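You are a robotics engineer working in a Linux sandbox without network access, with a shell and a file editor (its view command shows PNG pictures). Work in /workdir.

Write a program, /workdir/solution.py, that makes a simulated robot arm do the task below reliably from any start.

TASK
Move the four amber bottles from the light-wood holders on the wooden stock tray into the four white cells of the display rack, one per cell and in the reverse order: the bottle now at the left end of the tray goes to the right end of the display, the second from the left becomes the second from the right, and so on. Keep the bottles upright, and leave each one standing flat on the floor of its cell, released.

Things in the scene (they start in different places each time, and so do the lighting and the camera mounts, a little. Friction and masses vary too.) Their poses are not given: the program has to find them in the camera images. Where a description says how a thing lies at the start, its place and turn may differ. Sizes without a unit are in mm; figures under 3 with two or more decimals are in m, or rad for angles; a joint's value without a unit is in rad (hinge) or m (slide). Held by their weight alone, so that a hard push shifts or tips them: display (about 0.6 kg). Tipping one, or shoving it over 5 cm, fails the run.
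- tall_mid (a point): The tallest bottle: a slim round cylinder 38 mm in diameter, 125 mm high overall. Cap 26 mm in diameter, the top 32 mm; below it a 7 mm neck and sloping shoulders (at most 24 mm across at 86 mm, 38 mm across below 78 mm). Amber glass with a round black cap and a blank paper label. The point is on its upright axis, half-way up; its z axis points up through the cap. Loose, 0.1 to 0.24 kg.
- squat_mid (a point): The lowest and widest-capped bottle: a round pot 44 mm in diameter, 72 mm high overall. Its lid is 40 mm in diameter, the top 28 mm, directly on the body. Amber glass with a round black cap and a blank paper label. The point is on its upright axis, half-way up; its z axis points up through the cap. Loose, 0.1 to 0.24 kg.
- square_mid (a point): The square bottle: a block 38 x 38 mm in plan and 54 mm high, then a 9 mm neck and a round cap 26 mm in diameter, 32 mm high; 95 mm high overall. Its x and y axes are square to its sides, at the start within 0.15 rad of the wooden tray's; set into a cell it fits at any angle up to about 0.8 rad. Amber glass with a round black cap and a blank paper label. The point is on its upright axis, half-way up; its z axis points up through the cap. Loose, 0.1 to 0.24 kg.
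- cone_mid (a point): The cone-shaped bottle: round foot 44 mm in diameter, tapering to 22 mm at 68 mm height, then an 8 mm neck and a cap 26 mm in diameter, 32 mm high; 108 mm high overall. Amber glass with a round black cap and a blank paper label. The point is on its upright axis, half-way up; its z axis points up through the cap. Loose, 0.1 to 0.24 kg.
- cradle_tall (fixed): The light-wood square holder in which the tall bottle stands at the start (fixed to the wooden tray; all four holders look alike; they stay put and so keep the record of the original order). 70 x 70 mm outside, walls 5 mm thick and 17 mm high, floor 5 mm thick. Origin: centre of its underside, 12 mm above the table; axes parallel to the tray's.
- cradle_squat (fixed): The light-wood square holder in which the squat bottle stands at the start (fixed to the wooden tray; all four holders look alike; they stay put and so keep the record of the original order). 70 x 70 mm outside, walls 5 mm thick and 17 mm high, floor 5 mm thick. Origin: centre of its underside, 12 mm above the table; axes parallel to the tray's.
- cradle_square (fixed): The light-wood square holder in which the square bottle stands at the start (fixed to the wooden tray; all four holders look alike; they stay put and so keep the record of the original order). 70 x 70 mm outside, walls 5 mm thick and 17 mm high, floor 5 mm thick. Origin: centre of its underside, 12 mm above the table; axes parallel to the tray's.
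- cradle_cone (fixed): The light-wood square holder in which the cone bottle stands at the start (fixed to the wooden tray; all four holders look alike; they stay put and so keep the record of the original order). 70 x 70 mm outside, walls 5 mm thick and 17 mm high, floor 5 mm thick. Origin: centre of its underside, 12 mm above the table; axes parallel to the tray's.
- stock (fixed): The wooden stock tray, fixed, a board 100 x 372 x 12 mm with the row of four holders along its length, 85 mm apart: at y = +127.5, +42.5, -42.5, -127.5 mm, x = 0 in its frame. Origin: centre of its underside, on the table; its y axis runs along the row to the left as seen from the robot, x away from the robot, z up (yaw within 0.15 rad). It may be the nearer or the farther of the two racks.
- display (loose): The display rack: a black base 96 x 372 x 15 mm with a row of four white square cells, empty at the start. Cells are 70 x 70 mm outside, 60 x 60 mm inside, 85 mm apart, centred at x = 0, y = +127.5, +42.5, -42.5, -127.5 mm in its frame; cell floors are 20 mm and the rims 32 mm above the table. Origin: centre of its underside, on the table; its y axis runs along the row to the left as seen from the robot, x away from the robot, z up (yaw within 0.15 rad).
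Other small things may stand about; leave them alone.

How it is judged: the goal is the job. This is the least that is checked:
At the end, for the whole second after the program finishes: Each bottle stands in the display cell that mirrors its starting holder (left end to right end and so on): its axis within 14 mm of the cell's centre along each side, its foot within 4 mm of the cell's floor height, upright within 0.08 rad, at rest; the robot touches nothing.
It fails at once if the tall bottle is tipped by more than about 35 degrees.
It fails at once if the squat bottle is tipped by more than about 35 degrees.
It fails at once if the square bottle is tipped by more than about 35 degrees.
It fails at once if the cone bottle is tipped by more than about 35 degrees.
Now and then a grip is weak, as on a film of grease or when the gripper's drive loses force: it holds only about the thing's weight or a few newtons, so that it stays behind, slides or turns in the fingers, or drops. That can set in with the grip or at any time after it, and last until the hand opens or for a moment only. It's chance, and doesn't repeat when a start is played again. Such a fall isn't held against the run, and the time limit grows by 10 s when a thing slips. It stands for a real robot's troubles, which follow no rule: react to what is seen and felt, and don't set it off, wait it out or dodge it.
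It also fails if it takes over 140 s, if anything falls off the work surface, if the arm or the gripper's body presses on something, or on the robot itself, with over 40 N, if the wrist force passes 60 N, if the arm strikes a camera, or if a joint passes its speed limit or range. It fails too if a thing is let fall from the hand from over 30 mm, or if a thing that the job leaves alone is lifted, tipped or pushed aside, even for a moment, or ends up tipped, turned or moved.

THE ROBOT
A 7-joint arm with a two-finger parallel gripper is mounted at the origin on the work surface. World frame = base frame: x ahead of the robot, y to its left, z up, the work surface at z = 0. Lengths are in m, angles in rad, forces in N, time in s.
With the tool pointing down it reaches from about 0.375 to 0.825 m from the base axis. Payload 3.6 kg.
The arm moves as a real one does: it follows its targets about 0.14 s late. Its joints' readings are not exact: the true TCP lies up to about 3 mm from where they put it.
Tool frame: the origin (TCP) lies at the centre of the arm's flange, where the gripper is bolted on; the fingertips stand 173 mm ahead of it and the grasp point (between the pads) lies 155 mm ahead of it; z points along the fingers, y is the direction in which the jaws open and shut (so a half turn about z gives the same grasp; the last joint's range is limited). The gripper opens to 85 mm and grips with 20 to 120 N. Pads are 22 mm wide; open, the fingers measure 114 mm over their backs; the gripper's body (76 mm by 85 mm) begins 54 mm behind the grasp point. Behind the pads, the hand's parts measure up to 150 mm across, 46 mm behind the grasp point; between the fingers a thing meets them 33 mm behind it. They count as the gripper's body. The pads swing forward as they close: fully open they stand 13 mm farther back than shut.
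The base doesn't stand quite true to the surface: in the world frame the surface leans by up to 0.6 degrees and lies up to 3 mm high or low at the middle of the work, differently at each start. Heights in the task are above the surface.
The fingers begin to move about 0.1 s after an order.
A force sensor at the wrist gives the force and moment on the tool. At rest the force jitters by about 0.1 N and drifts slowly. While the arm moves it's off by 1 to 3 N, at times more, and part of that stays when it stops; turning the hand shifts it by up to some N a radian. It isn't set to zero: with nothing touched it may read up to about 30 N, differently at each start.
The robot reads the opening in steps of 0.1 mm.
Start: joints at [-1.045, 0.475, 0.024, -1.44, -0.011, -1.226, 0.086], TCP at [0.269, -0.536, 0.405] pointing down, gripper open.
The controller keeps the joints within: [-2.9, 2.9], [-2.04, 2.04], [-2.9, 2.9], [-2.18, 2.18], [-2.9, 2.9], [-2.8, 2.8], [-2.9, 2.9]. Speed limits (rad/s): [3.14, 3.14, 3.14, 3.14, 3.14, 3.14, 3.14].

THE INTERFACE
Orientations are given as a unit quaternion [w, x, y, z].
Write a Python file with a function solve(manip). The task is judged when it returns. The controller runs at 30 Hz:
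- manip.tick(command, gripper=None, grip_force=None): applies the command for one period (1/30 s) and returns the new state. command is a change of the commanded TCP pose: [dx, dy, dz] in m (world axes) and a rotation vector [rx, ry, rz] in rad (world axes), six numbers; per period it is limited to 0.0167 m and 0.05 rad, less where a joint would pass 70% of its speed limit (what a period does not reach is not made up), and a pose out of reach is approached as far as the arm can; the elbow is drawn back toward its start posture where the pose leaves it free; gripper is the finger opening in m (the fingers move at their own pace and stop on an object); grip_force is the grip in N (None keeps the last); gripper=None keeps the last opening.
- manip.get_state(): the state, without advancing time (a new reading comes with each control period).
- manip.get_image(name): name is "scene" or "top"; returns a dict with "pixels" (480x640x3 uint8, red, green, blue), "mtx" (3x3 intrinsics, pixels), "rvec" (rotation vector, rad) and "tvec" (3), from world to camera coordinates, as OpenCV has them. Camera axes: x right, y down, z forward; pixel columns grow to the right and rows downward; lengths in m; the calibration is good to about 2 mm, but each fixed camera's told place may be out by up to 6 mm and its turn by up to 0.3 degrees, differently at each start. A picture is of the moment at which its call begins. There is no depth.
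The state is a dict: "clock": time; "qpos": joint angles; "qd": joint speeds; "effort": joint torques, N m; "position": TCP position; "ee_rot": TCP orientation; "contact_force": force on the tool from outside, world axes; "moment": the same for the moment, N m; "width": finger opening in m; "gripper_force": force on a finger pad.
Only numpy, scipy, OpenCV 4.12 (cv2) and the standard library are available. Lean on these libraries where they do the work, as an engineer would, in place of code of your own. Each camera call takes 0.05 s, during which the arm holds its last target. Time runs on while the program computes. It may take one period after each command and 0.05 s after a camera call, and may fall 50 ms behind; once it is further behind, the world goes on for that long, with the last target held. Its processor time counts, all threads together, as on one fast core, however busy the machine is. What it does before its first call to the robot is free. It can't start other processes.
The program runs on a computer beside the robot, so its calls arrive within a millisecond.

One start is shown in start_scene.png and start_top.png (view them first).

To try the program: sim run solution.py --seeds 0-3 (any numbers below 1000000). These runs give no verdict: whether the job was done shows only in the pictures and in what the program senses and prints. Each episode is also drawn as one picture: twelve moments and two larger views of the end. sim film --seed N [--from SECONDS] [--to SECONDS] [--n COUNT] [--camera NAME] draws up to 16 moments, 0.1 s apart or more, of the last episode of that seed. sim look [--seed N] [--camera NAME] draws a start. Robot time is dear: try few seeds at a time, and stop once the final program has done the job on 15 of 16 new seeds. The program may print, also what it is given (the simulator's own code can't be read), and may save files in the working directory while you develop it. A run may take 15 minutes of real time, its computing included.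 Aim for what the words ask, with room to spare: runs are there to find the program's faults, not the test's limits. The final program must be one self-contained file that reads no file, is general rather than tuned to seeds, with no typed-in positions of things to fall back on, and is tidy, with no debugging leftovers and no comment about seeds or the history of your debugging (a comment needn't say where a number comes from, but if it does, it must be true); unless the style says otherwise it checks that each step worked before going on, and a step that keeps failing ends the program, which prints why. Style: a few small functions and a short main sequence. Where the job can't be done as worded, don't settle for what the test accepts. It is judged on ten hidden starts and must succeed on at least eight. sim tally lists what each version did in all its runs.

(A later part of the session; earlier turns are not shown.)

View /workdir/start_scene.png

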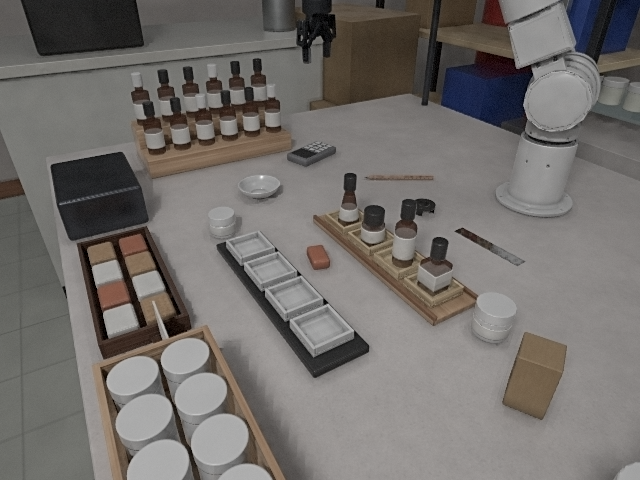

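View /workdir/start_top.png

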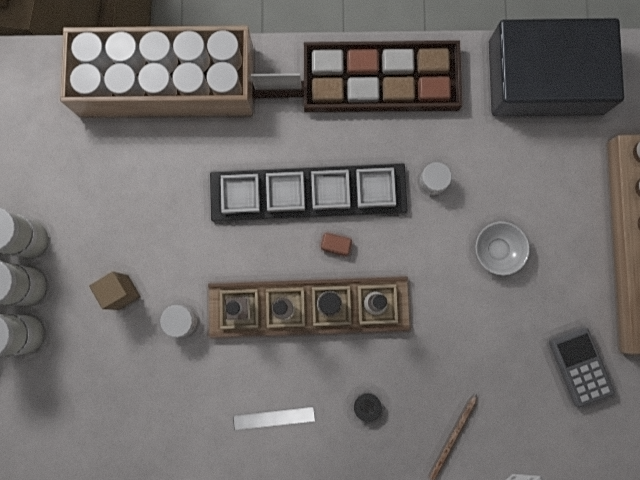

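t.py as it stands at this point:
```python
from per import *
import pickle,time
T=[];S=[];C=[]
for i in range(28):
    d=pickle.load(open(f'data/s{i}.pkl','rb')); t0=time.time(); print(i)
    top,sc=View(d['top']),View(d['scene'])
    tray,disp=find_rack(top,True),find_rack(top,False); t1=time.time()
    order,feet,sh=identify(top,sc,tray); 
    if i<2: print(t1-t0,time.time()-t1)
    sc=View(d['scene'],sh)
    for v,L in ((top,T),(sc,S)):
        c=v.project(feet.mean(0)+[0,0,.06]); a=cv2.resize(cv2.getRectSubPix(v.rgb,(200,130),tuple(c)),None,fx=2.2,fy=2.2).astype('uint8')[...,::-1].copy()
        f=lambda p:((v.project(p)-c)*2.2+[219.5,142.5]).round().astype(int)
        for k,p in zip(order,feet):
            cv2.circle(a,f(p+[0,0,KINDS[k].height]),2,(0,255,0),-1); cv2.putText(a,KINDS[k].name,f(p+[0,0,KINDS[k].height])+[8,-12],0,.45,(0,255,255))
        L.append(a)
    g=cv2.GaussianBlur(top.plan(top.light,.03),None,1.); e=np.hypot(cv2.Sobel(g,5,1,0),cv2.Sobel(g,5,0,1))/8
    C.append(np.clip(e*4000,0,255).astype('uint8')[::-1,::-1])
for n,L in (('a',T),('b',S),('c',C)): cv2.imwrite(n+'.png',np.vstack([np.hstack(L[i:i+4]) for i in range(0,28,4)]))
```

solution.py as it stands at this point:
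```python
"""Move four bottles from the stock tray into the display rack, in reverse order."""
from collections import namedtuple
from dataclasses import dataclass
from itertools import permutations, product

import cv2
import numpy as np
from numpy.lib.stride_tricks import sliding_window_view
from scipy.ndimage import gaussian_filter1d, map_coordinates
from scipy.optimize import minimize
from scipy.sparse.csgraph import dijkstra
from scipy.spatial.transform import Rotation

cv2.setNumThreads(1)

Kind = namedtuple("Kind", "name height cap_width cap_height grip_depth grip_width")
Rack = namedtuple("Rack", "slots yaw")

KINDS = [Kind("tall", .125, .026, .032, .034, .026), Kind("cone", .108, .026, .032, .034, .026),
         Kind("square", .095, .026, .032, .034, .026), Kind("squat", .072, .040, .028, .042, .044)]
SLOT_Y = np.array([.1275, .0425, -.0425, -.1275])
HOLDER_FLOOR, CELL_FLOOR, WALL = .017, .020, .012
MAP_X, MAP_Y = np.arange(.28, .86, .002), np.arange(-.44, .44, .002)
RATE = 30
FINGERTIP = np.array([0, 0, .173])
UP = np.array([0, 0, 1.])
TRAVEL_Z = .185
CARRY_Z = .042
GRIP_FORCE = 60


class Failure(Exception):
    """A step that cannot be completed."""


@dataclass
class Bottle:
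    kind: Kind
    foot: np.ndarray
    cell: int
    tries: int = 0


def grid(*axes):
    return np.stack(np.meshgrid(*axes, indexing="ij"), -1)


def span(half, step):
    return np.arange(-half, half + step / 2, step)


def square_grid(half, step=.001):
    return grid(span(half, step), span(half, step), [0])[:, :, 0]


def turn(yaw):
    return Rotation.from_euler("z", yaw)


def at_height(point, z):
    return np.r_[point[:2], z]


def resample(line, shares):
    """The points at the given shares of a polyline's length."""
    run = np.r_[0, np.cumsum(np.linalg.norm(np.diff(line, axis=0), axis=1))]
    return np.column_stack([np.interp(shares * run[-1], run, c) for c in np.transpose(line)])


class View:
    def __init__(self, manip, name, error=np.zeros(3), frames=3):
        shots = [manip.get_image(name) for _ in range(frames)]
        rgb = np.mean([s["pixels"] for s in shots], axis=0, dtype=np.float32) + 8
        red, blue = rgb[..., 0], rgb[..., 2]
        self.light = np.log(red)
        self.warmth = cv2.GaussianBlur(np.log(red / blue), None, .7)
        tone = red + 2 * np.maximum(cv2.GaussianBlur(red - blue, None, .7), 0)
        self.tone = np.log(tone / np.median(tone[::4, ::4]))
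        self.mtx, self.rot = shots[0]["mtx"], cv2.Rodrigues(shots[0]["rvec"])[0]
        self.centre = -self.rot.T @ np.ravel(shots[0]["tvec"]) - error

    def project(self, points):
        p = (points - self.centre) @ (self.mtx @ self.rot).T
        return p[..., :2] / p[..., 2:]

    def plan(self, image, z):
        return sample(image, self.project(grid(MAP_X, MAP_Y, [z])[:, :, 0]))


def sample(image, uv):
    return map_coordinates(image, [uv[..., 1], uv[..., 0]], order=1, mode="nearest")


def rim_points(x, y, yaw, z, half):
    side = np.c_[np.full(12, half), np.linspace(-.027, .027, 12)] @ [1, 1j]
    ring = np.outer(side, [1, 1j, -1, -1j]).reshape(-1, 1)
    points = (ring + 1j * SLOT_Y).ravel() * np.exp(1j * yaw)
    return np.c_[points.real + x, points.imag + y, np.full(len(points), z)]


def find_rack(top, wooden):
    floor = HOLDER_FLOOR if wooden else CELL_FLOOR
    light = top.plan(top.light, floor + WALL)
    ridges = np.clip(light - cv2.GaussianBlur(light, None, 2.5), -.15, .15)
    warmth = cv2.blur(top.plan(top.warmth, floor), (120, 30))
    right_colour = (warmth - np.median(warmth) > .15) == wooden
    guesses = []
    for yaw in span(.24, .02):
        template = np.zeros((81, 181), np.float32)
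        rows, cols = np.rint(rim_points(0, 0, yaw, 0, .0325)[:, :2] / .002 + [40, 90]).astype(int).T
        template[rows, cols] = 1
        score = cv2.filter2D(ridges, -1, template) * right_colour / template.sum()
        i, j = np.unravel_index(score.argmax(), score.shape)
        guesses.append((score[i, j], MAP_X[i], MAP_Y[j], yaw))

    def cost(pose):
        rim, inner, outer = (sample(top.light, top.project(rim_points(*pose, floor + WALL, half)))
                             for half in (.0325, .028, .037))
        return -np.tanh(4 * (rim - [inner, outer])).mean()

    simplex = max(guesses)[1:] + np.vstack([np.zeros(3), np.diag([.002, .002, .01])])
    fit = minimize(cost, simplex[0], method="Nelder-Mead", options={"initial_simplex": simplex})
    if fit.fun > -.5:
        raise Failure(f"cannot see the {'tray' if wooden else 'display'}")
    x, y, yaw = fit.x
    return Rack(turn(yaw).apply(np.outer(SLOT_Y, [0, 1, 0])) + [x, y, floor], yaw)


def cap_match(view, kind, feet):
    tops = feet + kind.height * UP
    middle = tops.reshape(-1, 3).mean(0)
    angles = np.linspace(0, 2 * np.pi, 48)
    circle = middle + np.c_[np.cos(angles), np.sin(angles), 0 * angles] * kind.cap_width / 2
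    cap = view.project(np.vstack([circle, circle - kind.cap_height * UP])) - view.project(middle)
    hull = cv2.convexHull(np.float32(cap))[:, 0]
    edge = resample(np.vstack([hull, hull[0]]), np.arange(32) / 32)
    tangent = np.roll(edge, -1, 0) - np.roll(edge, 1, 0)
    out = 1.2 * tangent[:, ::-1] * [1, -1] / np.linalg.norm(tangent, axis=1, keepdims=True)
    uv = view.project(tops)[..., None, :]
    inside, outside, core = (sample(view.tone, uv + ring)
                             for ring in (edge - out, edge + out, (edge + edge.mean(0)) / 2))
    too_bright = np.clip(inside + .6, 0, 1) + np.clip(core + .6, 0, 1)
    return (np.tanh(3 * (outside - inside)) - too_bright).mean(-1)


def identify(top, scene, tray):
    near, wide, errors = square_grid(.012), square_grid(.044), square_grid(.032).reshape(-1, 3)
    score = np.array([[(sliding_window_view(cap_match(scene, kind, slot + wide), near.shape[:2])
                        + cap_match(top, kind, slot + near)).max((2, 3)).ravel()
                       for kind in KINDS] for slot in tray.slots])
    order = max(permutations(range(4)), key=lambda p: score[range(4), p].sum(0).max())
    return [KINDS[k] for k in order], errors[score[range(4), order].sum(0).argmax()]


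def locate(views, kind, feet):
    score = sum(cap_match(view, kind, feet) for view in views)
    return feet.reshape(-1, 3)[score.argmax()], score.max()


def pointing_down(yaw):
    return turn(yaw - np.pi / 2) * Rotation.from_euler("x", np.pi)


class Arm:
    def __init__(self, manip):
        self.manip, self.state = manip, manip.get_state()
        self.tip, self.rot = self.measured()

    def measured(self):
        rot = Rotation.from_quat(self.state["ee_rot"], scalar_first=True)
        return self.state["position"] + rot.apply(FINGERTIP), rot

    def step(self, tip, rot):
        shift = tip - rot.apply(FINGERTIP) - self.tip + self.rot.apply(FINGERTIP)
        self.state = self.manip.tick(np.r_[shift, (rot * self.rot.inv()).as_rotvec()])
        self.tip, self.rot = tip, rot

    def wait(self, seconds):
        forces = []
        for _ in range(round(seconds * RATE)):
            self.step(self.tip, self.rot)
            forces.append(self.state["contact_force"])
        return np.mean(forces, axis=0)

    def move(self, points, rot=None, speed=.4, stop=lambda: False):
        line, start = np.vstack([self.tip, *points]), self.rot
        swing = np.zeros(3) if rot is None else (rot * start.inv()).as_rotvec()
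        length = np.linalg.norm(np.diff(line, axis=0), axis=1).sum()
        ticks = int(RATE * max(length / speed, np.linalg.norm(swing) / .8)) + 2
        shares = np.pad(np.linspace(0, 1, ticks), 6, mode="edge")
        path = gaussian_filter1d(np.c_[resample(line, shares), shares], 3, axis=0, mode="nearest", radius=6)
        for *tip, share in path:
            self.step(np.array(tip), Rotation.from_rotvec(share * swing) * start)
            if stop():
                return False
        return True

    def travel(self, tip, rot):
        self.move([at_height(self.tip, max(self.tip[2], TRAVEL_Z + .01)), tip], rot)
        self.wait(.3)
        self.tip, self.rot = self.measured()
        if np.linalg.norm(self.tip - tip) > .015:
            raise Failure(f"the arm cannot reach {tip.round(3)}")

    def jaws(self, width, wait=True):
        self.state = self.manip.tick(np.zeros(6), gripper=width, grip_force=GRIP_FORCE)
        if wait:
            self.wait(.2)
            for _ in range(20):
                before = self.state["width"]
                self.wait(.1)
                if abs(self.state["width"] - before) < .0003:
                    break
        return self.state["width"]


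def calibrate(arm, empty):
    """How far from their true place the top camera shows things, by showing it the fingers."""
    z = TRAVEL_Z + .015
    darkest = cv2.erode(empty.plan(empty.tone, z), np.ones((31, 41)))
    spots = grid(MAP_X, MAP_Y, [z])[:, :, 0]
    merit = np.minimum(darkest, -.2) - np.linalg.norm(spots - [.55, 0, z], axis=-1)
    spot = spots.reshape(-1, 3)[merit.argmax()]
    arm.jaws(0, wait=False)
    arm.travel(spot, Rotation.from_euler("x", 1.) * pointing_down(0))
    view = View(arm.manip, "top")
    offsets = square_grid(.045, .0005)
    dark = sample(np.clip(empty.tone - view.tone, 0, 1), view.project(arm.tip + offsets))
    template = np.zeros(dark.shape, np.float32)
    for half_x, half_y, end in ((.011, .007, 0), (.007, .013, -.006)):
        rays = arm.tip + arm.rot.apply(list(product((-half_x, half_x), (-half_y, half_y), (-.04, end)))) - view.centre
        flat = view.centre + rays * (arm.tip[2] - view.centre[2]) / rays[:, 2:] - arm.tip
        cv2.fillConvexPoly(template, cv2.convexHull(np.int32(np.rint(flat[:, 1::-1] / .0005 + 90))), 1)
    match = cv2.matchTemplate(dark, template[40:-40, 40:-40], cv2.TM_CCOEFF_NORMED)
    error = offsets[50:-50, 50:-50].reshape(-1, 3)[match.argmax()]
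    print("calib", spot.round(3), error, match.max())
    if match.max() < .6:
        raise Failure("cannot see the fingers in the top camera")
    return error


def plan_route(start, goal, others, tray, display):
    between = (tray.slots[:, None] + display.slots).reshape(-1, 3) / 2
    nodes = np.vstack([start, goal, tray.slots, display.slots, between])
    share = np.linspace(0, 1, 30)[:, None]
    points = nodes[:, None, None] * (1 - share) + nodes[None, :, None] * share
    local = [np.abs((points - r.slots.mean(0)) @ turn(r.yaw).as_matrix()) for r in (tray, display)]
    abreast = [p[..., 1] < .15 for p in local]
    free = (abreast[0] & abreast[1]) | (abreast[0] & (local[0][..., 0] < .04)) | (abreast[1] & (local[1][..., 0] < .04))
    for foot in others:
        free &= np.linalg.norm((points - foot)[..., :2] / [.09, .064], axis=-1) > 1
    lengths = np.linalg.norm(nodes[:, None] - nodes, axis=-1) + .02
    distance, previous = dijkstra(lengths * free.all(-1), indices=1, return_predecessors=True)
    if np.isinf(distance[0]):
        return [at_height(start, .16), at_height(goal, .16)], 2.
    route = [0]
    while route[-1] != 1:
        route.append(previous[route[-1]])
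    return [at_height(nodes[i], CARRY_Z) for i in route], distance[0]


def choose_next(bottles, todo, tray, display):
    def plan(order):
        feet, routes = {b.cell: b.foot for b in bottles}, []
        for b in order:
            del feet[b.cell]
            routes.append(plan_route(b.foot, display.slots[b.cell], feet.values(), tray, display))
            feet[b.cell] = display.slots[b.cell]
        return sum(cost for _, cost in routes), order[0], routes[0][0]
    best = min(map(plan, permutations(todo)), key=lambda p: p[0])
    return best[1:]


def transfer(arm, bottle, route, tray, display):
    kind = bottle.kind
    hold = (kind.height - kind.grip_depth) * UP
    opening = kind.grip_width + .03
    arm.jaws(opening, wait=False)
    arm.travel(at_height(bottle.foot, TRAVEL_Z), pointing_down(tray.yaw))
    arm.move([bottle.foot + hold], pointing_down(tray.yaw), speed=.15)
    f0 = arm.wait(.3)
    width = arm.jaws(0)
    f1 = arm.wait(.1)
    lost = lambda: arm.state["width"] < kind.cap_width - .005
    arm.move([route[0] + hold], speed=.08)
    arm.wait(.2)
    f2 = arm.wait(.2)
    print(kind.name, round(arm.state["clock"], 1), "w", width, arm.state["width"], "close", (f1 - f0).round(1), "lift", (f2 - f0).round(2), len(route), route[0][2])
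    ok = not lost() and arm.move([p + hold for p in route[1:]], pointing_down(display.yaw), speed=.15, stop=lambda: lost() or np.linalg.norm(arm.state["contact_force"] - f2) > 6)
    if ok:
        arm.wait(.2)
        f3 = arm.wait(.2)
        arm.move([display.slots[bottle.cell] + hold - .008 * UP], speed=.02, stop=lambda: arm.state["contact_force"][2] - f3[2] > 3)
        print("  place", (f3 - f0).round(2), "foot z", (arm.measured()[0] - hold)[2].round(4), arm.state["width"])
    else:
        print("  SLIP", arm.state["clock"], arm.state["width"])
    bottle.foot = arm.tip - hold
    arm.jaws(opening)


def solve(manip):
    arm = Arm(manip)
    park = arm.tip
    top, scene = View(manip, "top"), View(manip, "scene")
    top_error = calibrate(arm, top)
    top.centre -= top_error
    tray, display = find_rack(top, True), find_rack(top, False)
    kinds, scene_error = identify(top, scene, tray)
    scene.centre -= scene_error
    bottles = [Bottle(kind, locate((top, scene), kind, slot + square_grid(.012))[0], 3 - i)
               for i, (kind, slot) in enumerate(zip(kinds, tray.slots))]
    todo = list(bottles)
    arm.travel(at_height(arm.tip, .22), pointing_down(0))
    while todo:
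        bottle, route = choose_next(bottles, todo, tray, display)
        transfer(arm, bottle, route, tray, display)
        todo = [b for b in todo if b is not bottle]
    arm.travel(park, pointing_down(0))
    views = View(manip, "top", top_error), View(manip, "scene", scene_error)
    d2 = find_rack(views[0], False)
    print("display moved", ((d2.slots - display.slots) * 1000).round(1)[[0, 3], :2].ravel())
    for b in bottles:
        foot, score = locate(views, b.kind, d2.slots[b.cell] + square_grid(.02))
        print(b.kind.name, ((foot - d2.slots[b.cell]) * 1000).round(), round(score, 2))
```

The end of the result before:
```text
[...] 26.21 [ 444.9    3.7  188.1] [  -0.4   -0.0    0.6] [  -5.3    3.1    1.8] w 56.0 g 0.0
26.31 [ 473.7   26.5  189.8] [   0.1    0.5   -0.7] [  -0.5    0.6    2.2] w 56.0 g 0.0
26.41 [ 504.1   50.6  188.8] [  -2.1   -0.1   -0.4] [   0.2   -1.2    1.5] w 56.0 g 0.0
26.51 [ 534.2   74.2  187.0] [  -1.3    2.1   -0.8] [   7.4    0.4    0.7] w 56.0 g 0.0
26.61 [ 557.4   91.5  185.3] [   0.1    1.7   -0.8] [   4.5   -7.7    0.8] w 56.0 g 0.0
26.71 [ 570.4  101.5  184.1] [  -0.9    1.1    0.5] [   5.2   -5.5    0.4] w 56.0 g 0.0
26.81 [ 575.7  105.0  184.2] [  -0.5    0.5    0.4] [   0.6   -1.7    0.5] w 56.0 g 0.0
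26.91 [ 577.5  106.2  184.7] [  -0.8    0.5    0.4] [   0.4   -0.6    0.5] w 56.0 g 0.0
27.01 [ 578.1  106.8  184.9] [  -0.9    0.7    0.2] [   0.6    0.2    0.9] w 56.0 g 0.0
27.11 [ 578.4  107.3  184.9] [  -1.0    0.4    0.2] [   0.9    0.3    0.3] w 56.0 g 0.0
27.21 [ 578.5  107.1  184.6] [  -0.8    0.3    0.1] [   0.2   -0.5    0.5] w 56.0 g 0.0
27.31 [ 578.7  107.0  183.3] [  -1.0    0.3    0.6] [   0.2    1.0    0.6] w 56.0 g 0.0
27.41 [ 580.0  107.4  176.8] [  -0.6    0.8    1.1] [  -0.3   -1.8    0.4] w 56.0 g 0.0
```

```bash
cd /workdir; cat > solution.py <<'E'
"""Move four bottles from the stock tray into the display rack, in reverse order.

The top camera is first aligned with the arm by showing it the fingers. Racks and bottles are then
found by fitting their known shapes to the pictures. Each bottle is carried low, set down by feel
and checked with both cameras; one that slipped is looked for and picked up again.
"""
from collections import namedtuple
from dataclasses import dataclass
from functools import cache
from itertools import permutations, product

import cv2
import numpy as np
from numpy.lib.stride_tricks import sliding_window_view
from scipy import ndimage
from scipy.optimize import minimize
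from scipy.sparse.csgraph import dijkstra
from scipy.spatial.transform import Rotation

# grip_depth: from the bottle's top down to the fingertips; grip_width: its width there.
Kind = namedtuple("Kind", "name height cap_width cap_height grip_depth grip_width")
KINDS = [Kind("tall", .125, .026, .032, .032, .026),
         Kind("cone", .108, .026, .032, .032, .026),
         Kind("square", .095, .026, .032, .032, .026),
         Kind("squat", .072, .040, .028, .040, .044)]
Rack = namedtuple("Rack", "slots yaw")  # slots: centres of the four floors, left to right
SLOT_Y = np.array([.1275, .0425, -.0425, -.1275])
HOLDER_FLOOR, CELL_FLOOR, WALL_HEIGHT = .017, .020, .012
SLOT_PLAY = .013  # a bottle seen this near a slot's centre stands in it

MAP_STEP = .002  # plan views cover the area that the arm reaches in front of it
MAP_X, MAP_Y = np.arange(.28, .86, MAP_STEP), np.arange(-.44, .44, MAP_STEP)
MIN_CAP_MATCH = .2

RATE = 30
UP = np.array([0, 0, 1.])
FINGERTIP = .173 * UP  # in the tool frame
LOW_Z, HIGH_Z = .036, .150  # just above the racks' rims; just above the standing bottles
TRAVEL_Z = .195  # of the fingertips of the empty hand
GRIP_FORCE = 40
MAX_TRIES = 4
LAST_START = 122  # no time for another transfer after this


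class Failure(Exception):
    """The job cannot go on."""


@dataclass(eq=False)
class Bottle:
    kind: Kind
    cell: int
    foot: np.ndarray  # where it was last seen or let go
    upright: bool = True
    seated: bool = False  # felt and seen to stand on the floor of its cell
    tries: int = 0


# ---------------------------------------------------------------- geometry

def grid(*axes):
    return np.stack(np.meshgrid(*axes, indexing="ij"), -1)


def span(half, step):
    return np.arange(-half, half + step / 2, step)


def patch(half, step=.001):
    """A level square of points about the origin."""
    return grid(span(half, step), span(half, step), [0])[:, :, 0]


def turn(yaw):
    return Rotation.from_euler("z", yaw)


def at_height(point, z):
    return np.r_[point[:2], z]


def apart(a, b):
    """Distance in plan."""
    return np.linalg.norm((a - b)[..., :2], axis=-1)


def run_length(line):
    return np.r_[0, np.cumsum(np.linalg.norm(np.diff(line, axis=0), axis=1))]


def resample(line, shares):
    """The points at the given shares of a polyline's length."""
    run = run_length(line)
    return np.column_stack([np.interp(shares * run[-1], run, column) for column in line.T])


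def pointing_down(yaw):
    """Hand orientation with the jaws closing across a row of this yaw."""
    return turn(yaw - np.pi / 2) * Rotation.from_euler("x", np.pi)


# ---------------------------------------------------------------- seeing

def sample(image, uv):
    return ndimage.map_coordinates(image, [uv[..., 1], uv[..., 0]], order=1, mode="nearest")


class Camera:
    """A fixed camera and its latest picture."""

    def __init__(self, manip, name):
        self.manip, self.name = manip, name
        shot = self.capture()
        rot = cv2.Rodrigues(shot["rvec"])[0]
        self.centre, self.matrix = -rot.T @ np.ravel(shot["tvec"]), shot["mtx"] @ rot

    def capture(self):
        shots = [self.manip.get_image(self.name) for _ in range(3)]
        rgb = np.mean([shot["pixels"] for shot in shots], axis=0, dtype=np.float32) + 8
        red, blue = rgb[..., 0], rgb[..., 2]
        self.light, self.warmth = np.log(red), np.log(red / blue)
        tone = red + 2 * np.maximum(cv2.GaussianBlur(red - blue, None, .7), 0)
        self.tone = np.log(tone / np.median(tone[::4, ::4]))  # low for black, not for wood or amber
        return shots[0]

    def project(self, points):
        uvw = (points - self.centre) @ self.matrix.T
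        return uvw[..., :2] / uvw[..., 2:]

    def plan_view(self, image, z):
        return sample(image, self.project(grid(MAP_X, MAP_Y, [z])[:, :, 0]))


def rim_points(x, y, yaw, z, half):
    """Points on the four squares of half-width `half` that surround a rack's slots."""
    square = np.outer(half + 1j * np.linspace(-.027, .027, 12), [1, 1j, -1, -1j]).reshape(-1, 1)
    points = (square + 1j * SLOT_Y).ravel() * np.exp(1j * yaw)
    return np.c_[points.real + x, points.imag + y, np.full(len(points), z)]


def guess_rack(top, z, wooden):
    """Rough x, y and yaw of the best row of four bright squares of the right colour."""
    light = top.plan_view(top.light, z)
    ridges = np.clip(light - cv2.GaussianBlur(light, None, 2.5), -.15, .15)
    warmth = cv2.blur(top.plan_view(top.warmth, z), (120, 30))
    right_colour = (warmth - np.median(warmth) > .15) == wooden
    guesses = []
    for yaw in span(.24, .02):
        template = np.zeros((81, 181), np.float32)
        cells = np.rint(rim_points(0, 0, yaw, 0, .0325)[:, :2] / MAP_STEP + [40, 90])
        template[tuple(cells.astype(int).T)] = 1
        score = cv2.filter2D(ridges, -1, template / template.sum()) * right_colour
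        i, j = np.unravel_index(score.argmax(), score.shape)
        guesses.append((score[i, j], MAP_X[i], MAP_Y[j], yaw))
    return max(guesses)[1:]


def find_rack(top, wooden):
    """The tray (wooden) or the display, from its rims being brighter than both their sides."""
    floor = HOLDER_FLOOR if wooden else CELL_FLOOR
    z = floor + WALL_HEIGHT

    def cost(pose):
        rim, *sides = (sample(top.light, top.project(rim_points(*pose, z, half)))
                       for half in (.0325, .028, .037))
        return -np.tanh(4 * (rim - sides)).mean()

    simplex = guess_rack(top, z, wooden) + np.vstack([np.zeros(3), np.diag([.002, .002, .01])])
    fit = minimize(cost, simplex[0], method="Nelder-Mead", options={"initial_simplex": simplex})
    if fit.fun > -.45:
        raise Failure(f"cannot see the {'tray' if wooden else 'display'}")
    x, y, yaw = fit.x
    return Rack(turn(yaw).apply(np.outer(SLOT_Y, [0, 1, 0])) + [x, y, floor], yaw)


def cap_match(camera, kind, feet):
    """How well the outline of a black cap fits (at most 1) for a bottle standing at each foot."""
    tops = feet + kind.height * UP
    middle = tops.reshape(-1, 3).mean(0)
    angles = np.linspace(0, 2 * np.pi, 48)
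    circle = middle + np.c_[np.cos(angles), np.sin(angles), np.zeros(48)] * kind.cap_width / 2
    cap = camera.project(np.vstack([circle, circle - kind.cap_height * UP]))
    hull = cv2.convexHull(np.float32(cap - camera.project(middle)))[:, 0]
    edge = resample(np.vstack([hull, hull[0]]), np.arange(32) / 32)
    tangent = np.roll(edge, -1, 0) - np.roll(edge, 1, 0)
    out = 1.2 * tangent[:, ::-1] * [1, -1] / np.linalg.norm(tangent, axis=1, keepdims=True)
    uv = camera.project(tops)[..., None, :]
    inside, outside, core = (sample(camera.tone, uv + ring)
                             for ring in (edge - out, edge + out, (edge + edge.mean(0)) / 2))
    too_bright = np.clip(inside + .6, 0, 1) + np.clip(core + .6, 0, 1)
    return (np.tanh(3 * (outside - inside)) - too_bright).mean(-1)


def identify_bottles(top, scene, tray):
    """Tell the bottles apart by their caps' heights, which also aligns the scene camera."""
    near, wide, errors = patch(.012), patch(.044), patch(.032).reshape(-1, 3)
    score = np.array([[(sliding_window_view(cap_match(scene, kind, slot + wide), near.shape[:2])
                        + cap_match(top, kind, slot + near)).max((2, 3)).ravel()
                       for kind in KINDS] for slot in tray.slots])
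    order = max(permutations(range(4)), key=lambda p: score[range(4), p].sum(0).max())
    scene.centre -= errors[score[range(4), order].sum(0).argmax()]
    return [Bottle(KINDS[k], 3 - i, tray.slots[i]) for i, k in enumerate(order)]


def locate(cameras, bottle, others, racks):
    """Update where a bottle stands, looking around the place where it was last known to be."""
    def best(feet):
        feet = feet.reshape(-1, 3)
        score = sum(cap_match(camera, bottle.kind, feet) for camera in cameras)
        for other in others:
            score[apart(feet, other.foot) < .035] = -1
        return feet[score.argmax()], score.max()

    slots = np.vstack([rack.slots for rack in racks])
    foot, score = best(slots[apart(slots, bottle.foot).argmin()] + patch(SLOT_PLAY + .002))
    if score < .7 or apart(slots, foot).min() > SLOT_PLAY:
        anywhere = grid(span(.06, .003), span(.06, .003), np.arange(0, LOW_Z, .004))
        rough, _ = best(at_height(bottle.foot, 0) + anywhere)
        loose_foot, loose_score = best(rough + grid(*[span(.004, .001)] * 3))
        if loose_score > score + .2 or apart(slots, foot).min() > SLOT_PLAY:
            foot, score = loose_foot, loose_score
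    bottle.upright = score > MIN_CAP_MATCH
    if bottle.upright:
        bottle.foot = foot


def clutter_distance(top, racks):
    """Plan view of the distance to the nearest sharp edge that is not part of a rack."""
    edges = ndimage.gaussian_gradient_magnitude(top.plan_view(top.light, LOW_Z), 1) > .075
    points = grid(MAP_X, MAP_Y, [0])[:, :, 0]
    for rack in racks:
        edges &= ~near_rack(points, rack, .03)
    return ndimage.distance_transform_edt(~edges) * MAP_STEP


def near_rack(points, rack, margin):
    local = np.abs((points - rack.slots.mean(0)) @ turn(rack.yaw).as_matrix())
    return (local[..., 0] < .05 + margin) & (local[..., 1] < .186 + margin / 2)


# ---------------------------------------------------------------- planning

def plan_route(start, goal, others, racks, clearance):
    """Cost and waypoints of a low route clear of bottles and clutter; (inf, None) if there is none.

    Bare table is preferred to the racks, since a bottle that slips stays upright on it.
    """
    tray, display = (resample(rack.slots, np.linspace(0, 1, 7)) for rack in racks)
    lanes = [tray * (1 - share) + display * share for share in (0, .35, .5, .65, 1)]
    nodes = np.vstack([start, goal, *lanes])
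    share = np.linspace(0, 1, 30)[:, None]
    points = nodes[:, None, None] * (1 - share) + nodes[None, :, None] * share
    free = sample(clearance, (points[..., 1::-1] - [MAP_Y[0], MAP_X[0]]) / MAP_STEP) > .035
    for foot in others:
        free &= apart(points, foot) > .068
    over_racks = np.any([near_rack(points, rack, .01) for rack in racks], axis=0).mean(-1)
    lengths = apart(nodes[:, None], nodes) * (1 + over_racks) + .03
    cost, previous = dijkstra(lengths * free.all(-1), indices=1, return_predecessors=True)
    if np.isinf(cost[0]):
        return np.inf, None
    route = [0]
    while route[-1] != 1:
        route.append(previous[route[-1]])
    return cost[0], [at_height(nodes[i], LOW_Z) for i in route]


def choose_next(bottles, todo, racks, clearance):
    """The first bottle, and its route, of the order of work that has the cheapest routes."""
    cells = racks[1].slots

    @cache
    def leg(bottle, moved):
        others = [cells[b.cell] if b in moved else b.foot for b in bottles if b is not bottle]
        cost, route = plan_route(bottle.foot, cells[bottle.cell], others, racks, clearance)
        if route is None or not all(b.upright for b in bottles):
            return 2, [at_height(bottle.foot, HIGH_Z), at_height(cells[bottle.cell], HIGH_Z)]
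        return cost, route

    order = min(permutations(todo),
                key=lambda p: sum(leg(b, frozenset(p[:i]))[0] for i, b in enumerate(p)))
    return order[0], leg(order[0], frozenset())[1]


def grasp_yaw(bottle, others, racks):
    """Jaws across the nearest row, unless the hand has more room along it."""
    def room(yaw):
        local = [turn(-yaw).apply(other.foot - bottle.foot)[:2] for other in others]
        return min(1, np.linalg.norm(np.divide(local, [.1, .06]), axis=1).min())

    yaw = min(racks, key=lambda rack: apart(rack.slots, bottle.foot).min()).yaw
    return max(yaw, yaw + np.pi / 2, key=room)


# ---------------------------------------------------------------- moving

class Arm:
    """Moves the point between the fingertips; `tip` and `rot` are its commanded pose."""

    def __init__(self, manip):
        self.manip, self.state = manip, manip.get_state()
        self.tip, self.rot = self.measured()

    def measured(self):
        rot = Rotation.from_quat(self.state["ee_rot"], scalar_first=True)
        return self.state["position"] + rot.apply(FINGERTIP), rot

    def step(self, tip, rot, width=None):
        shift = (tip - rot.apply(FINGERTIP)) - (self.tip - self.rot.apply(FINGERTIP))
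        command = np.r_[shift, (rot * self.rot.inv()).as_rotvec()]
        self.state = self.manip.tick(command, gripper=width, grip_force=GRIP_FORCE)
        self.tip, self.rot = tip, rot

    def rest(self, seconds):
        """Hold still; returns the wrist force once settled."""
        forces = []
        for _ in range(round(seconds * RATE)):
            self.step(self.tip, self.rot)
            forces.append(self.state["contact_force"])
        return np.mean(forces[-4:], axis=0)

    def move(self, points, speed, rot=None, stop=lambda: False):
        """Follow a polyline smoothly; returns False if `stop` halted the arm on the way."""
        line, start = np.vstack([self.tip, *points]), self.rot
        swing = np.zeros(3) if rot is None else (rot * start.inv()).as_rotvec()
        seconds = max(run_length(line)[-1] / speed, np.linalg.norm(swing) / .8)
        shares = np.pad(np.linspace(0, 1, int(seconds * RATE) + 2), 6, mode="edge")
        path = ndimage.gaussian_filter1d(np.c_[resample(line, shares), shares], 3, axis=0, radius=6)
        for row in path:
            self.step(row[:3], Rotation.from_rotvec(row[3] * swing) * start)
            if stop():
                self.step(at_height(self.tip, self.measured()[0][2]), self.rot)
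                return False
        return True

    def travel(self, tip, rot):
        """Take the empty hand up and over to a pose above everything."""
        self.move([at_height(self.tip, max(self.tip[2], TRAVEL_Z)), tip], .42, rot)
        self.rest(.3)
        self.tip, self.rot = self.measured()
        if np.linalg.norm(self.tip - tip) > .015:
            raise Failure(f"the arm cannot reach {tip.round(3)}")

    def jaws(self, width):
        """Bring the fingers gently to an opening."""
        start = self.state["width"]
        for opening in np.linspace(start, width, int(abs(width - start) / .07 * RATE) + 2):
            self.step(self.tip, self.rot, opening)

    def holds(self, kind):
        return kind.cap_width - .005 < self.state["width"] < kind.grip_width + .003

    def pushed(self, baseline, limit):
        return np.linalg.norm(self.state["contact_force"] - baseline) > limit


def finger_template(top, arm, step):
    """Silhouette of the shut fingers in a 101 x 101 plan view centred on their tip."""
    template = np.zeros((101, 101), np.float32)
    for half_x, half_y, end in ((.011, .007, 0), (.007, .013, -.006)):  # pads, finger backs
        corners = list(product((-half_x, half_x), (-half_y, half_y), (-.04, end)))
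        rays = arm.tip + arm.rot.apply(corners) - top.centre
        flat = top.centre + rays * (arm.tip[2] - top.centre[2]) / rays[:, 2:] - arm.tip
        outline = cv2.convexHull(np.int32(np.rint(flat[:, 1::-1] / step + 50)))
        cv2.fillConvexPoly(template, outline, 1)
    return template


def align_top_camera(arm, top):
    """Show the shut fingers over a bright, central spot and correct the camera's told place."""
    background = top.tone
    spots = grid(MAP_X, MAP_Y, [TRAVEL_Z])[:, :, 0]
    darkest = ndimage.minimum_filter(top.plan_view(background, TRAVEL_Z), (31, 41))
    merit = np.minimum(darkest, -.2) - apart(spots, spots.mean((0, 1)))
    arm.step(arm.tip, arm.rot, width=0)
    arm.travel(spots.reshape(-1, 3)[merit.argmax()], Rotation.from_euler("x", 1) * pointing_down(0))
    top.capture()
    offsets = patch(.045, .0005)
    darkened = sample(np.clip(background - top.tone, 0, 1), top.project(arm.tip + offsets))
    match = cv2.matchTemplate(darkened, finger_template(top, arm, .0005), cv2.TM_CCOEFF_NORMED)
    if match.max() < .6:
        raise Failure("cannot see the fingers in the top camera")
    top.centre -= offsets[50:-50, 50:-50].reshape(-1, 3)[match.argmax()]


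def grip(arm, bottle, yaw):
    """Close the fingers on a bottle from above; returns whether they hold it firmly."""
    kind = bottle.kind
    arm.step(arm.tip, arm.rot, width=kind.grip_width + .028)
    arm.travel(at_height(bottle.foot, TRAVEL_Z), pointing_down(yaw))
    free = arm.rest(.1)
    tip = at_height(bottle.foot, max(bottle.foot[2] + kind.height - kind.grip_depth, LOW_Z + .004))
    if not arm.move([tip], .12, pointing_down(yaw), stop=lambda: arm.pushed(free, 8)):
        return False
    arm.rest(.15)
    arm.jaws(kind.cap_width - .002)
    arm.step(arm.tip, arm.rot, width=0)
    arm.rest(.3)
    return arm.holds(kind) and arm.state["gripper_force"] > GRIP_FORCE / 2


def set_down(arm, kind, tip):
    """Lower a bottle until it touches; returns whether it did so with the fingertips at `tip`."""
    hanging = arm.rest(.35)

    def touched():
        return arm.state["contact_force"][2] - hanging[2] > 2.5 or not arm.holds(kind)

    earliest = tip + (kind.grip_depth + .004) * UP  # had it slid to the very end of the fingers
    if arm.tip[2] - earliest[2] < .03 or arm.move([earliest], .08, stop=touched):
        arm.move([at_height(tip, arm.tip[2] - .003), tip - .008 * UP], .018, stop=touched)
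    return arm.holds(kind) and abs(arm.tip[2] - tip[2]) < .006


def transfer(arm, bottle, route, display):
    """Carry the gripped bottle to its cell; returns what went wrong, or None."""
    kind, origin = bottle.kind, arm.tip
    hold = origin - bottle.foot
    # Its foot clears the route's height for as long as any of the bottle is between the fingers.
    lift, *way = [point + kind.height * UP for point in route]

    def lost():
        return not arm.holds(kind)

    arm.move([lift], .08, stop=lost)
    hanging = arm.rest(.1)
    if lost():
        return "stayed behind"
    if arm.state["gripper_force"] < GRIP_FORCE / 2:
        set_down(arm, kind, origin)
        return "was held too weakly to be carried"
    across = pointing_down(display.yaw)
    if not arm.move(way, .13, across, stop=lambda: lost() or arm.pushed(hanging, 8)) and not lost():
        over = [at_height(point, HIGH_Z + kind.height) for point in (arm.tip, way[-1])]
        arm.move(over, .13, across, stop=lost)
    bottle.foot = arm.measured()[0] - hold
    if lost():
        return "slipped out on the way"
    if not set_down(arm, kind, display.slots[bottle.cell] + hold):
        return "was not felt to land on the floor of its cell"
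    return None


def move_bottle(arm, bottle, route, bottles, racks):
    """One try at taking a bottle to its cell; ends with the hand open."""
    bottle.tries += 1
    yaw = grasp_yaw(bottle, [b for b in bottles if b is not bottle], racks)
    trouble = transfer(arm, bottle, route, racks[1]) if grip(arm, bottle, yaw) else "was not gripped"
    arm.jaws(bottle.kind.grip_width + .028)
    arm.rest(.15)
    bottle.seated = trouble is None
    print(f"{arm.state['clock']:.0f} s: the {bottle.kind.name} bottle {trouble or 'is set down'}")


# ---------------------------------------------------------------- the job

def survey(cameras, bottles, tray):
    """Find the display and the bottles in the latest pictures; returns both racks."""
    racks = tray, find_rack(cameras[0], wooden=False)
    for bottle in bottles:
        locate(cameras, bottle, [b for b in bottles if b is not bottle], racks)
        in_cell = apart(bottle.foot, racks[1].slots[bottle.cell]) <= SLOT_PLAY
        bottle.seated = bottle.seated and bottle.upright and in_cell
    return racks


def restock(manip):
    arm = Arm(manip)
    out_of_view = arm.tip
    cameras = top, scene = Camera(manip, "top"), Camera(manip, "scene")

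    def look():
        arm.travel(out_of_view, pointing_down(0))
        for camera in cameras:
            camera.capture()

    align_top_camera(arm, top)
    look()
    tray = find_rack(top, wooden=True)
    bottles = identify_bottles(top, scene, tray)
    racks = survey(cameras, bottles, tray)
    clearance = clutter_distance(top, racks)
    while todo := [b for b in bottles if b.upright and not b.seated]:
        bottle, route = choose_next(bottles, todo, racks, clearance)
        if bottle.tries == MAX_TRIES or arm.state["clock"] > LAST_START + 10 * sum(max(b.tries - 1, 0) for b in bottles):
            raise Failure(f"out of tries or time for the {bottle.kind.name} bottle")
        move_bottle(arm, bottle, route, bottles, racks)
        look()
        racks = survey(cameras, bottles, tray)
    if fallen := [b.kind.name for b in bottles if not b.upright]:
        raise Failure(f"not found standing upright: {', '.join(fallen)}")


def solve(manip):
    cv2.setNumThreads(1)
    try:
        restock(manip)
        print("Done: all four bottles stand in their cells.")
    except Failure as why:
        print(f"Stopped: {why}.")
E
cat > t.py <<'E'
from solution import *
import solution as S, pickle,time
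class M:
    def __init__(s,d): s.d=d; s.i=0
    def get_image(s,n): s.i+=1; return s.d[n][s.i%3]
C=[]
for i in range(28):
    m=M(pickle.load(open(f'data/s{i}.pkl','rb'))); t0=time.time()
    cams=top,sc=Camera(m,'top'),Camera(m,'scene')
    tray=find_rack(top,True); bs=identify_bottles(top,sc,tray); racks=survey(cams,bs,tray); cl=clutter_distance(top,racks); t1=time.time()
    a=cv2.cvtColor(np.uint8(np.exp(top.plan_view(top.light,.03))),cv2.COLOR_GRAY2BGR); a[cl==0]=(0,0,255)
    todo=list(bs); out=[]; ok=[(b.upright,b.foot[2]) for b in bs]
    for col in [(255,0,0),(0,255,0),(0,255,255),(255,0,255)]:
        b,r=choose_next(bs,todo,racks,cl); todo.remove(b); b.foot=racks[1].slots[b.cell]; out.append((len(r),r[0][2]>.1))
        cv2.polylines(a,[np.int32((np.array(r)[:,1::-1]-[MAP_Y[0],MAP_X[0]])/.002)],False,col,4 if r[0][2]>.1 else 1)
    print(i,[b.kind.name for b in bs],all(u and abs(z-.017)<1e-6 for u,z in ok),[(n,int(h)) for n,h in out],round(t1-t0,1),round(time.time()-t1,1))
    C.append(a[::-1,::-1])
cv2.imwrite('c.png',np.vstack([np.hstack(C[i:i+4]) for i in range(0,28,4)]))
E
python3 t.py
```

View /workdir/c.png

```text
0 ['tall', 'square', 'squat', 'cone'] True [(4, 0), (4, 0), (2, 1), (2, 1)] 0.9 0.3
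1 ['squat', 'tall', 'cone', 'square'] True [(2, 0), (2, 0), (3, 0), (4, 0)] 0.9 0.3
2 ['square', 'tall', 'cone', 'squat'] True [(2, 1), (2, 1), (2, 1), (2, 1)] 1.0 0.4
3 ['tall', 'cone', 'squat', 'square'] True [(4, 0), (3, 0), (2, 0), (3, 0)] 1.0 0.4
4 ['cone', 'square', 'squat', 'tall'] True [(2, 1), (2, 1), (2, 1), (2, 1)] 1.0 0.3
5 ['square', 'cone', 'squat', 'tall'] True [(3, 0), (2, 0), (3, 0), (4, 0)] 0.9 0.4
6 ['tall', 'squat', 'cone', 'square'] True [(2, 0), (3, 0), (3, 0), (2, 0)] 0.9 0.3
7 ['squat', 'cone', 'tall', 'square'] True [(4, 0), (2, 0), (2, 0), (3, 0)] 0.9 0.3
8 ['tall', 'squat', 'square', 'cone'] True [(2, 1), (2, 0), (2, 0), (3, 0)] 0.9 0.3
9 ['tall', 'square', 'cone', 'squat'] True [(4, 0), (3, 0), (4, 0), (4, 0)] 0.9 0.3
10 ['cone', 'squat', 'tall', 'square'] True [(2, 0), (4, 0), (2, 0), (2, 0)] 0.8 0.3
11 ['cone', 'tall', 'square', 'squat'] True [(3, 0), (5, 0), (3, 0), (2, 0)] 0.8 0.3
12 ['tall', 'squat', 'square', 'cone'] True [(3, 0), (3, 0), (3, 0), (3, 0)] 0.9 0.3
13 ['tall', 'squat', 'square', 'cone'] True [(3, 0), (3, 0), (3, 0), (3, 0)] 0.9 0.3
14 ['tall', 'square', 'squat', 'cone'] True [(3, 0), (3, 0), (2, 0), (3, 0)] 0.9 0.3
15 ['square', 'tall', 'cone', 'squat'] True [(4, 0), (3, 0), (2, 0), (3, 0)] 0.9 0.4
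16 ['square', 'cone', 'squat', 'tall'] True [(3, 0), (2, 0), (2, 0), (4, 0)] 1.0 0.4
17 ['tall', 'squat', 'square', 'cone'] True [(2, 0), (2, 0), (3, 0), (4, 0)] 1.0 0.4
18 ['squat', 'tall', 'cone', 'square'] True [(3, 0), (2, 0), (3, 0), (3, 0)] 1.0 0.4
19 ['cone', 'squat', 'tall', 'square'] True [(3, 0), (3, 0), (4, 0), (4, 0)] 1.2 0.4
20 ['square', 'tall', 'squat', 'cone'] True [(4, 0), (4, 0), (3, 0), (5, 0)] 1.0 0.4
21 ['tall', 'square', 'squat', 'cone'] True [(2, 0), (2, 0), (3, 0), (4, 0)] 1.0 0.3
22 ['cone', 'squat', 'tall', 'square'] True [(3, 0), (3, 0), (3, 0), (3, 0)] 1.0 0.4
23 ['cone', 'square', 'tall', 'squat'] True [(2, 0), (3, 0), (2, 0), (4, 0)] 1.0 0.3
24 ['square', 'cone', 'squat', 'tall'] True [(3, 0), (3, 0), (3, 0), (3, 0)] 0.9 0.3
25 ['square', 'squat', 'tall', 'cone'] True [(2, 0), (3, 0), (2, 0), (4, 0)] 0.9 0.3
26 ['squat', 'tall', 'cone', 'square'] True [(3, 0), (2, 0), (3, 0), (3, 0)] 0.9 0.3
27 ['squat', 'tall', 'square', 'cone'] True [(4, 0), (4, 0), (3, 0), (3, 0)] 1.0 0.3
```

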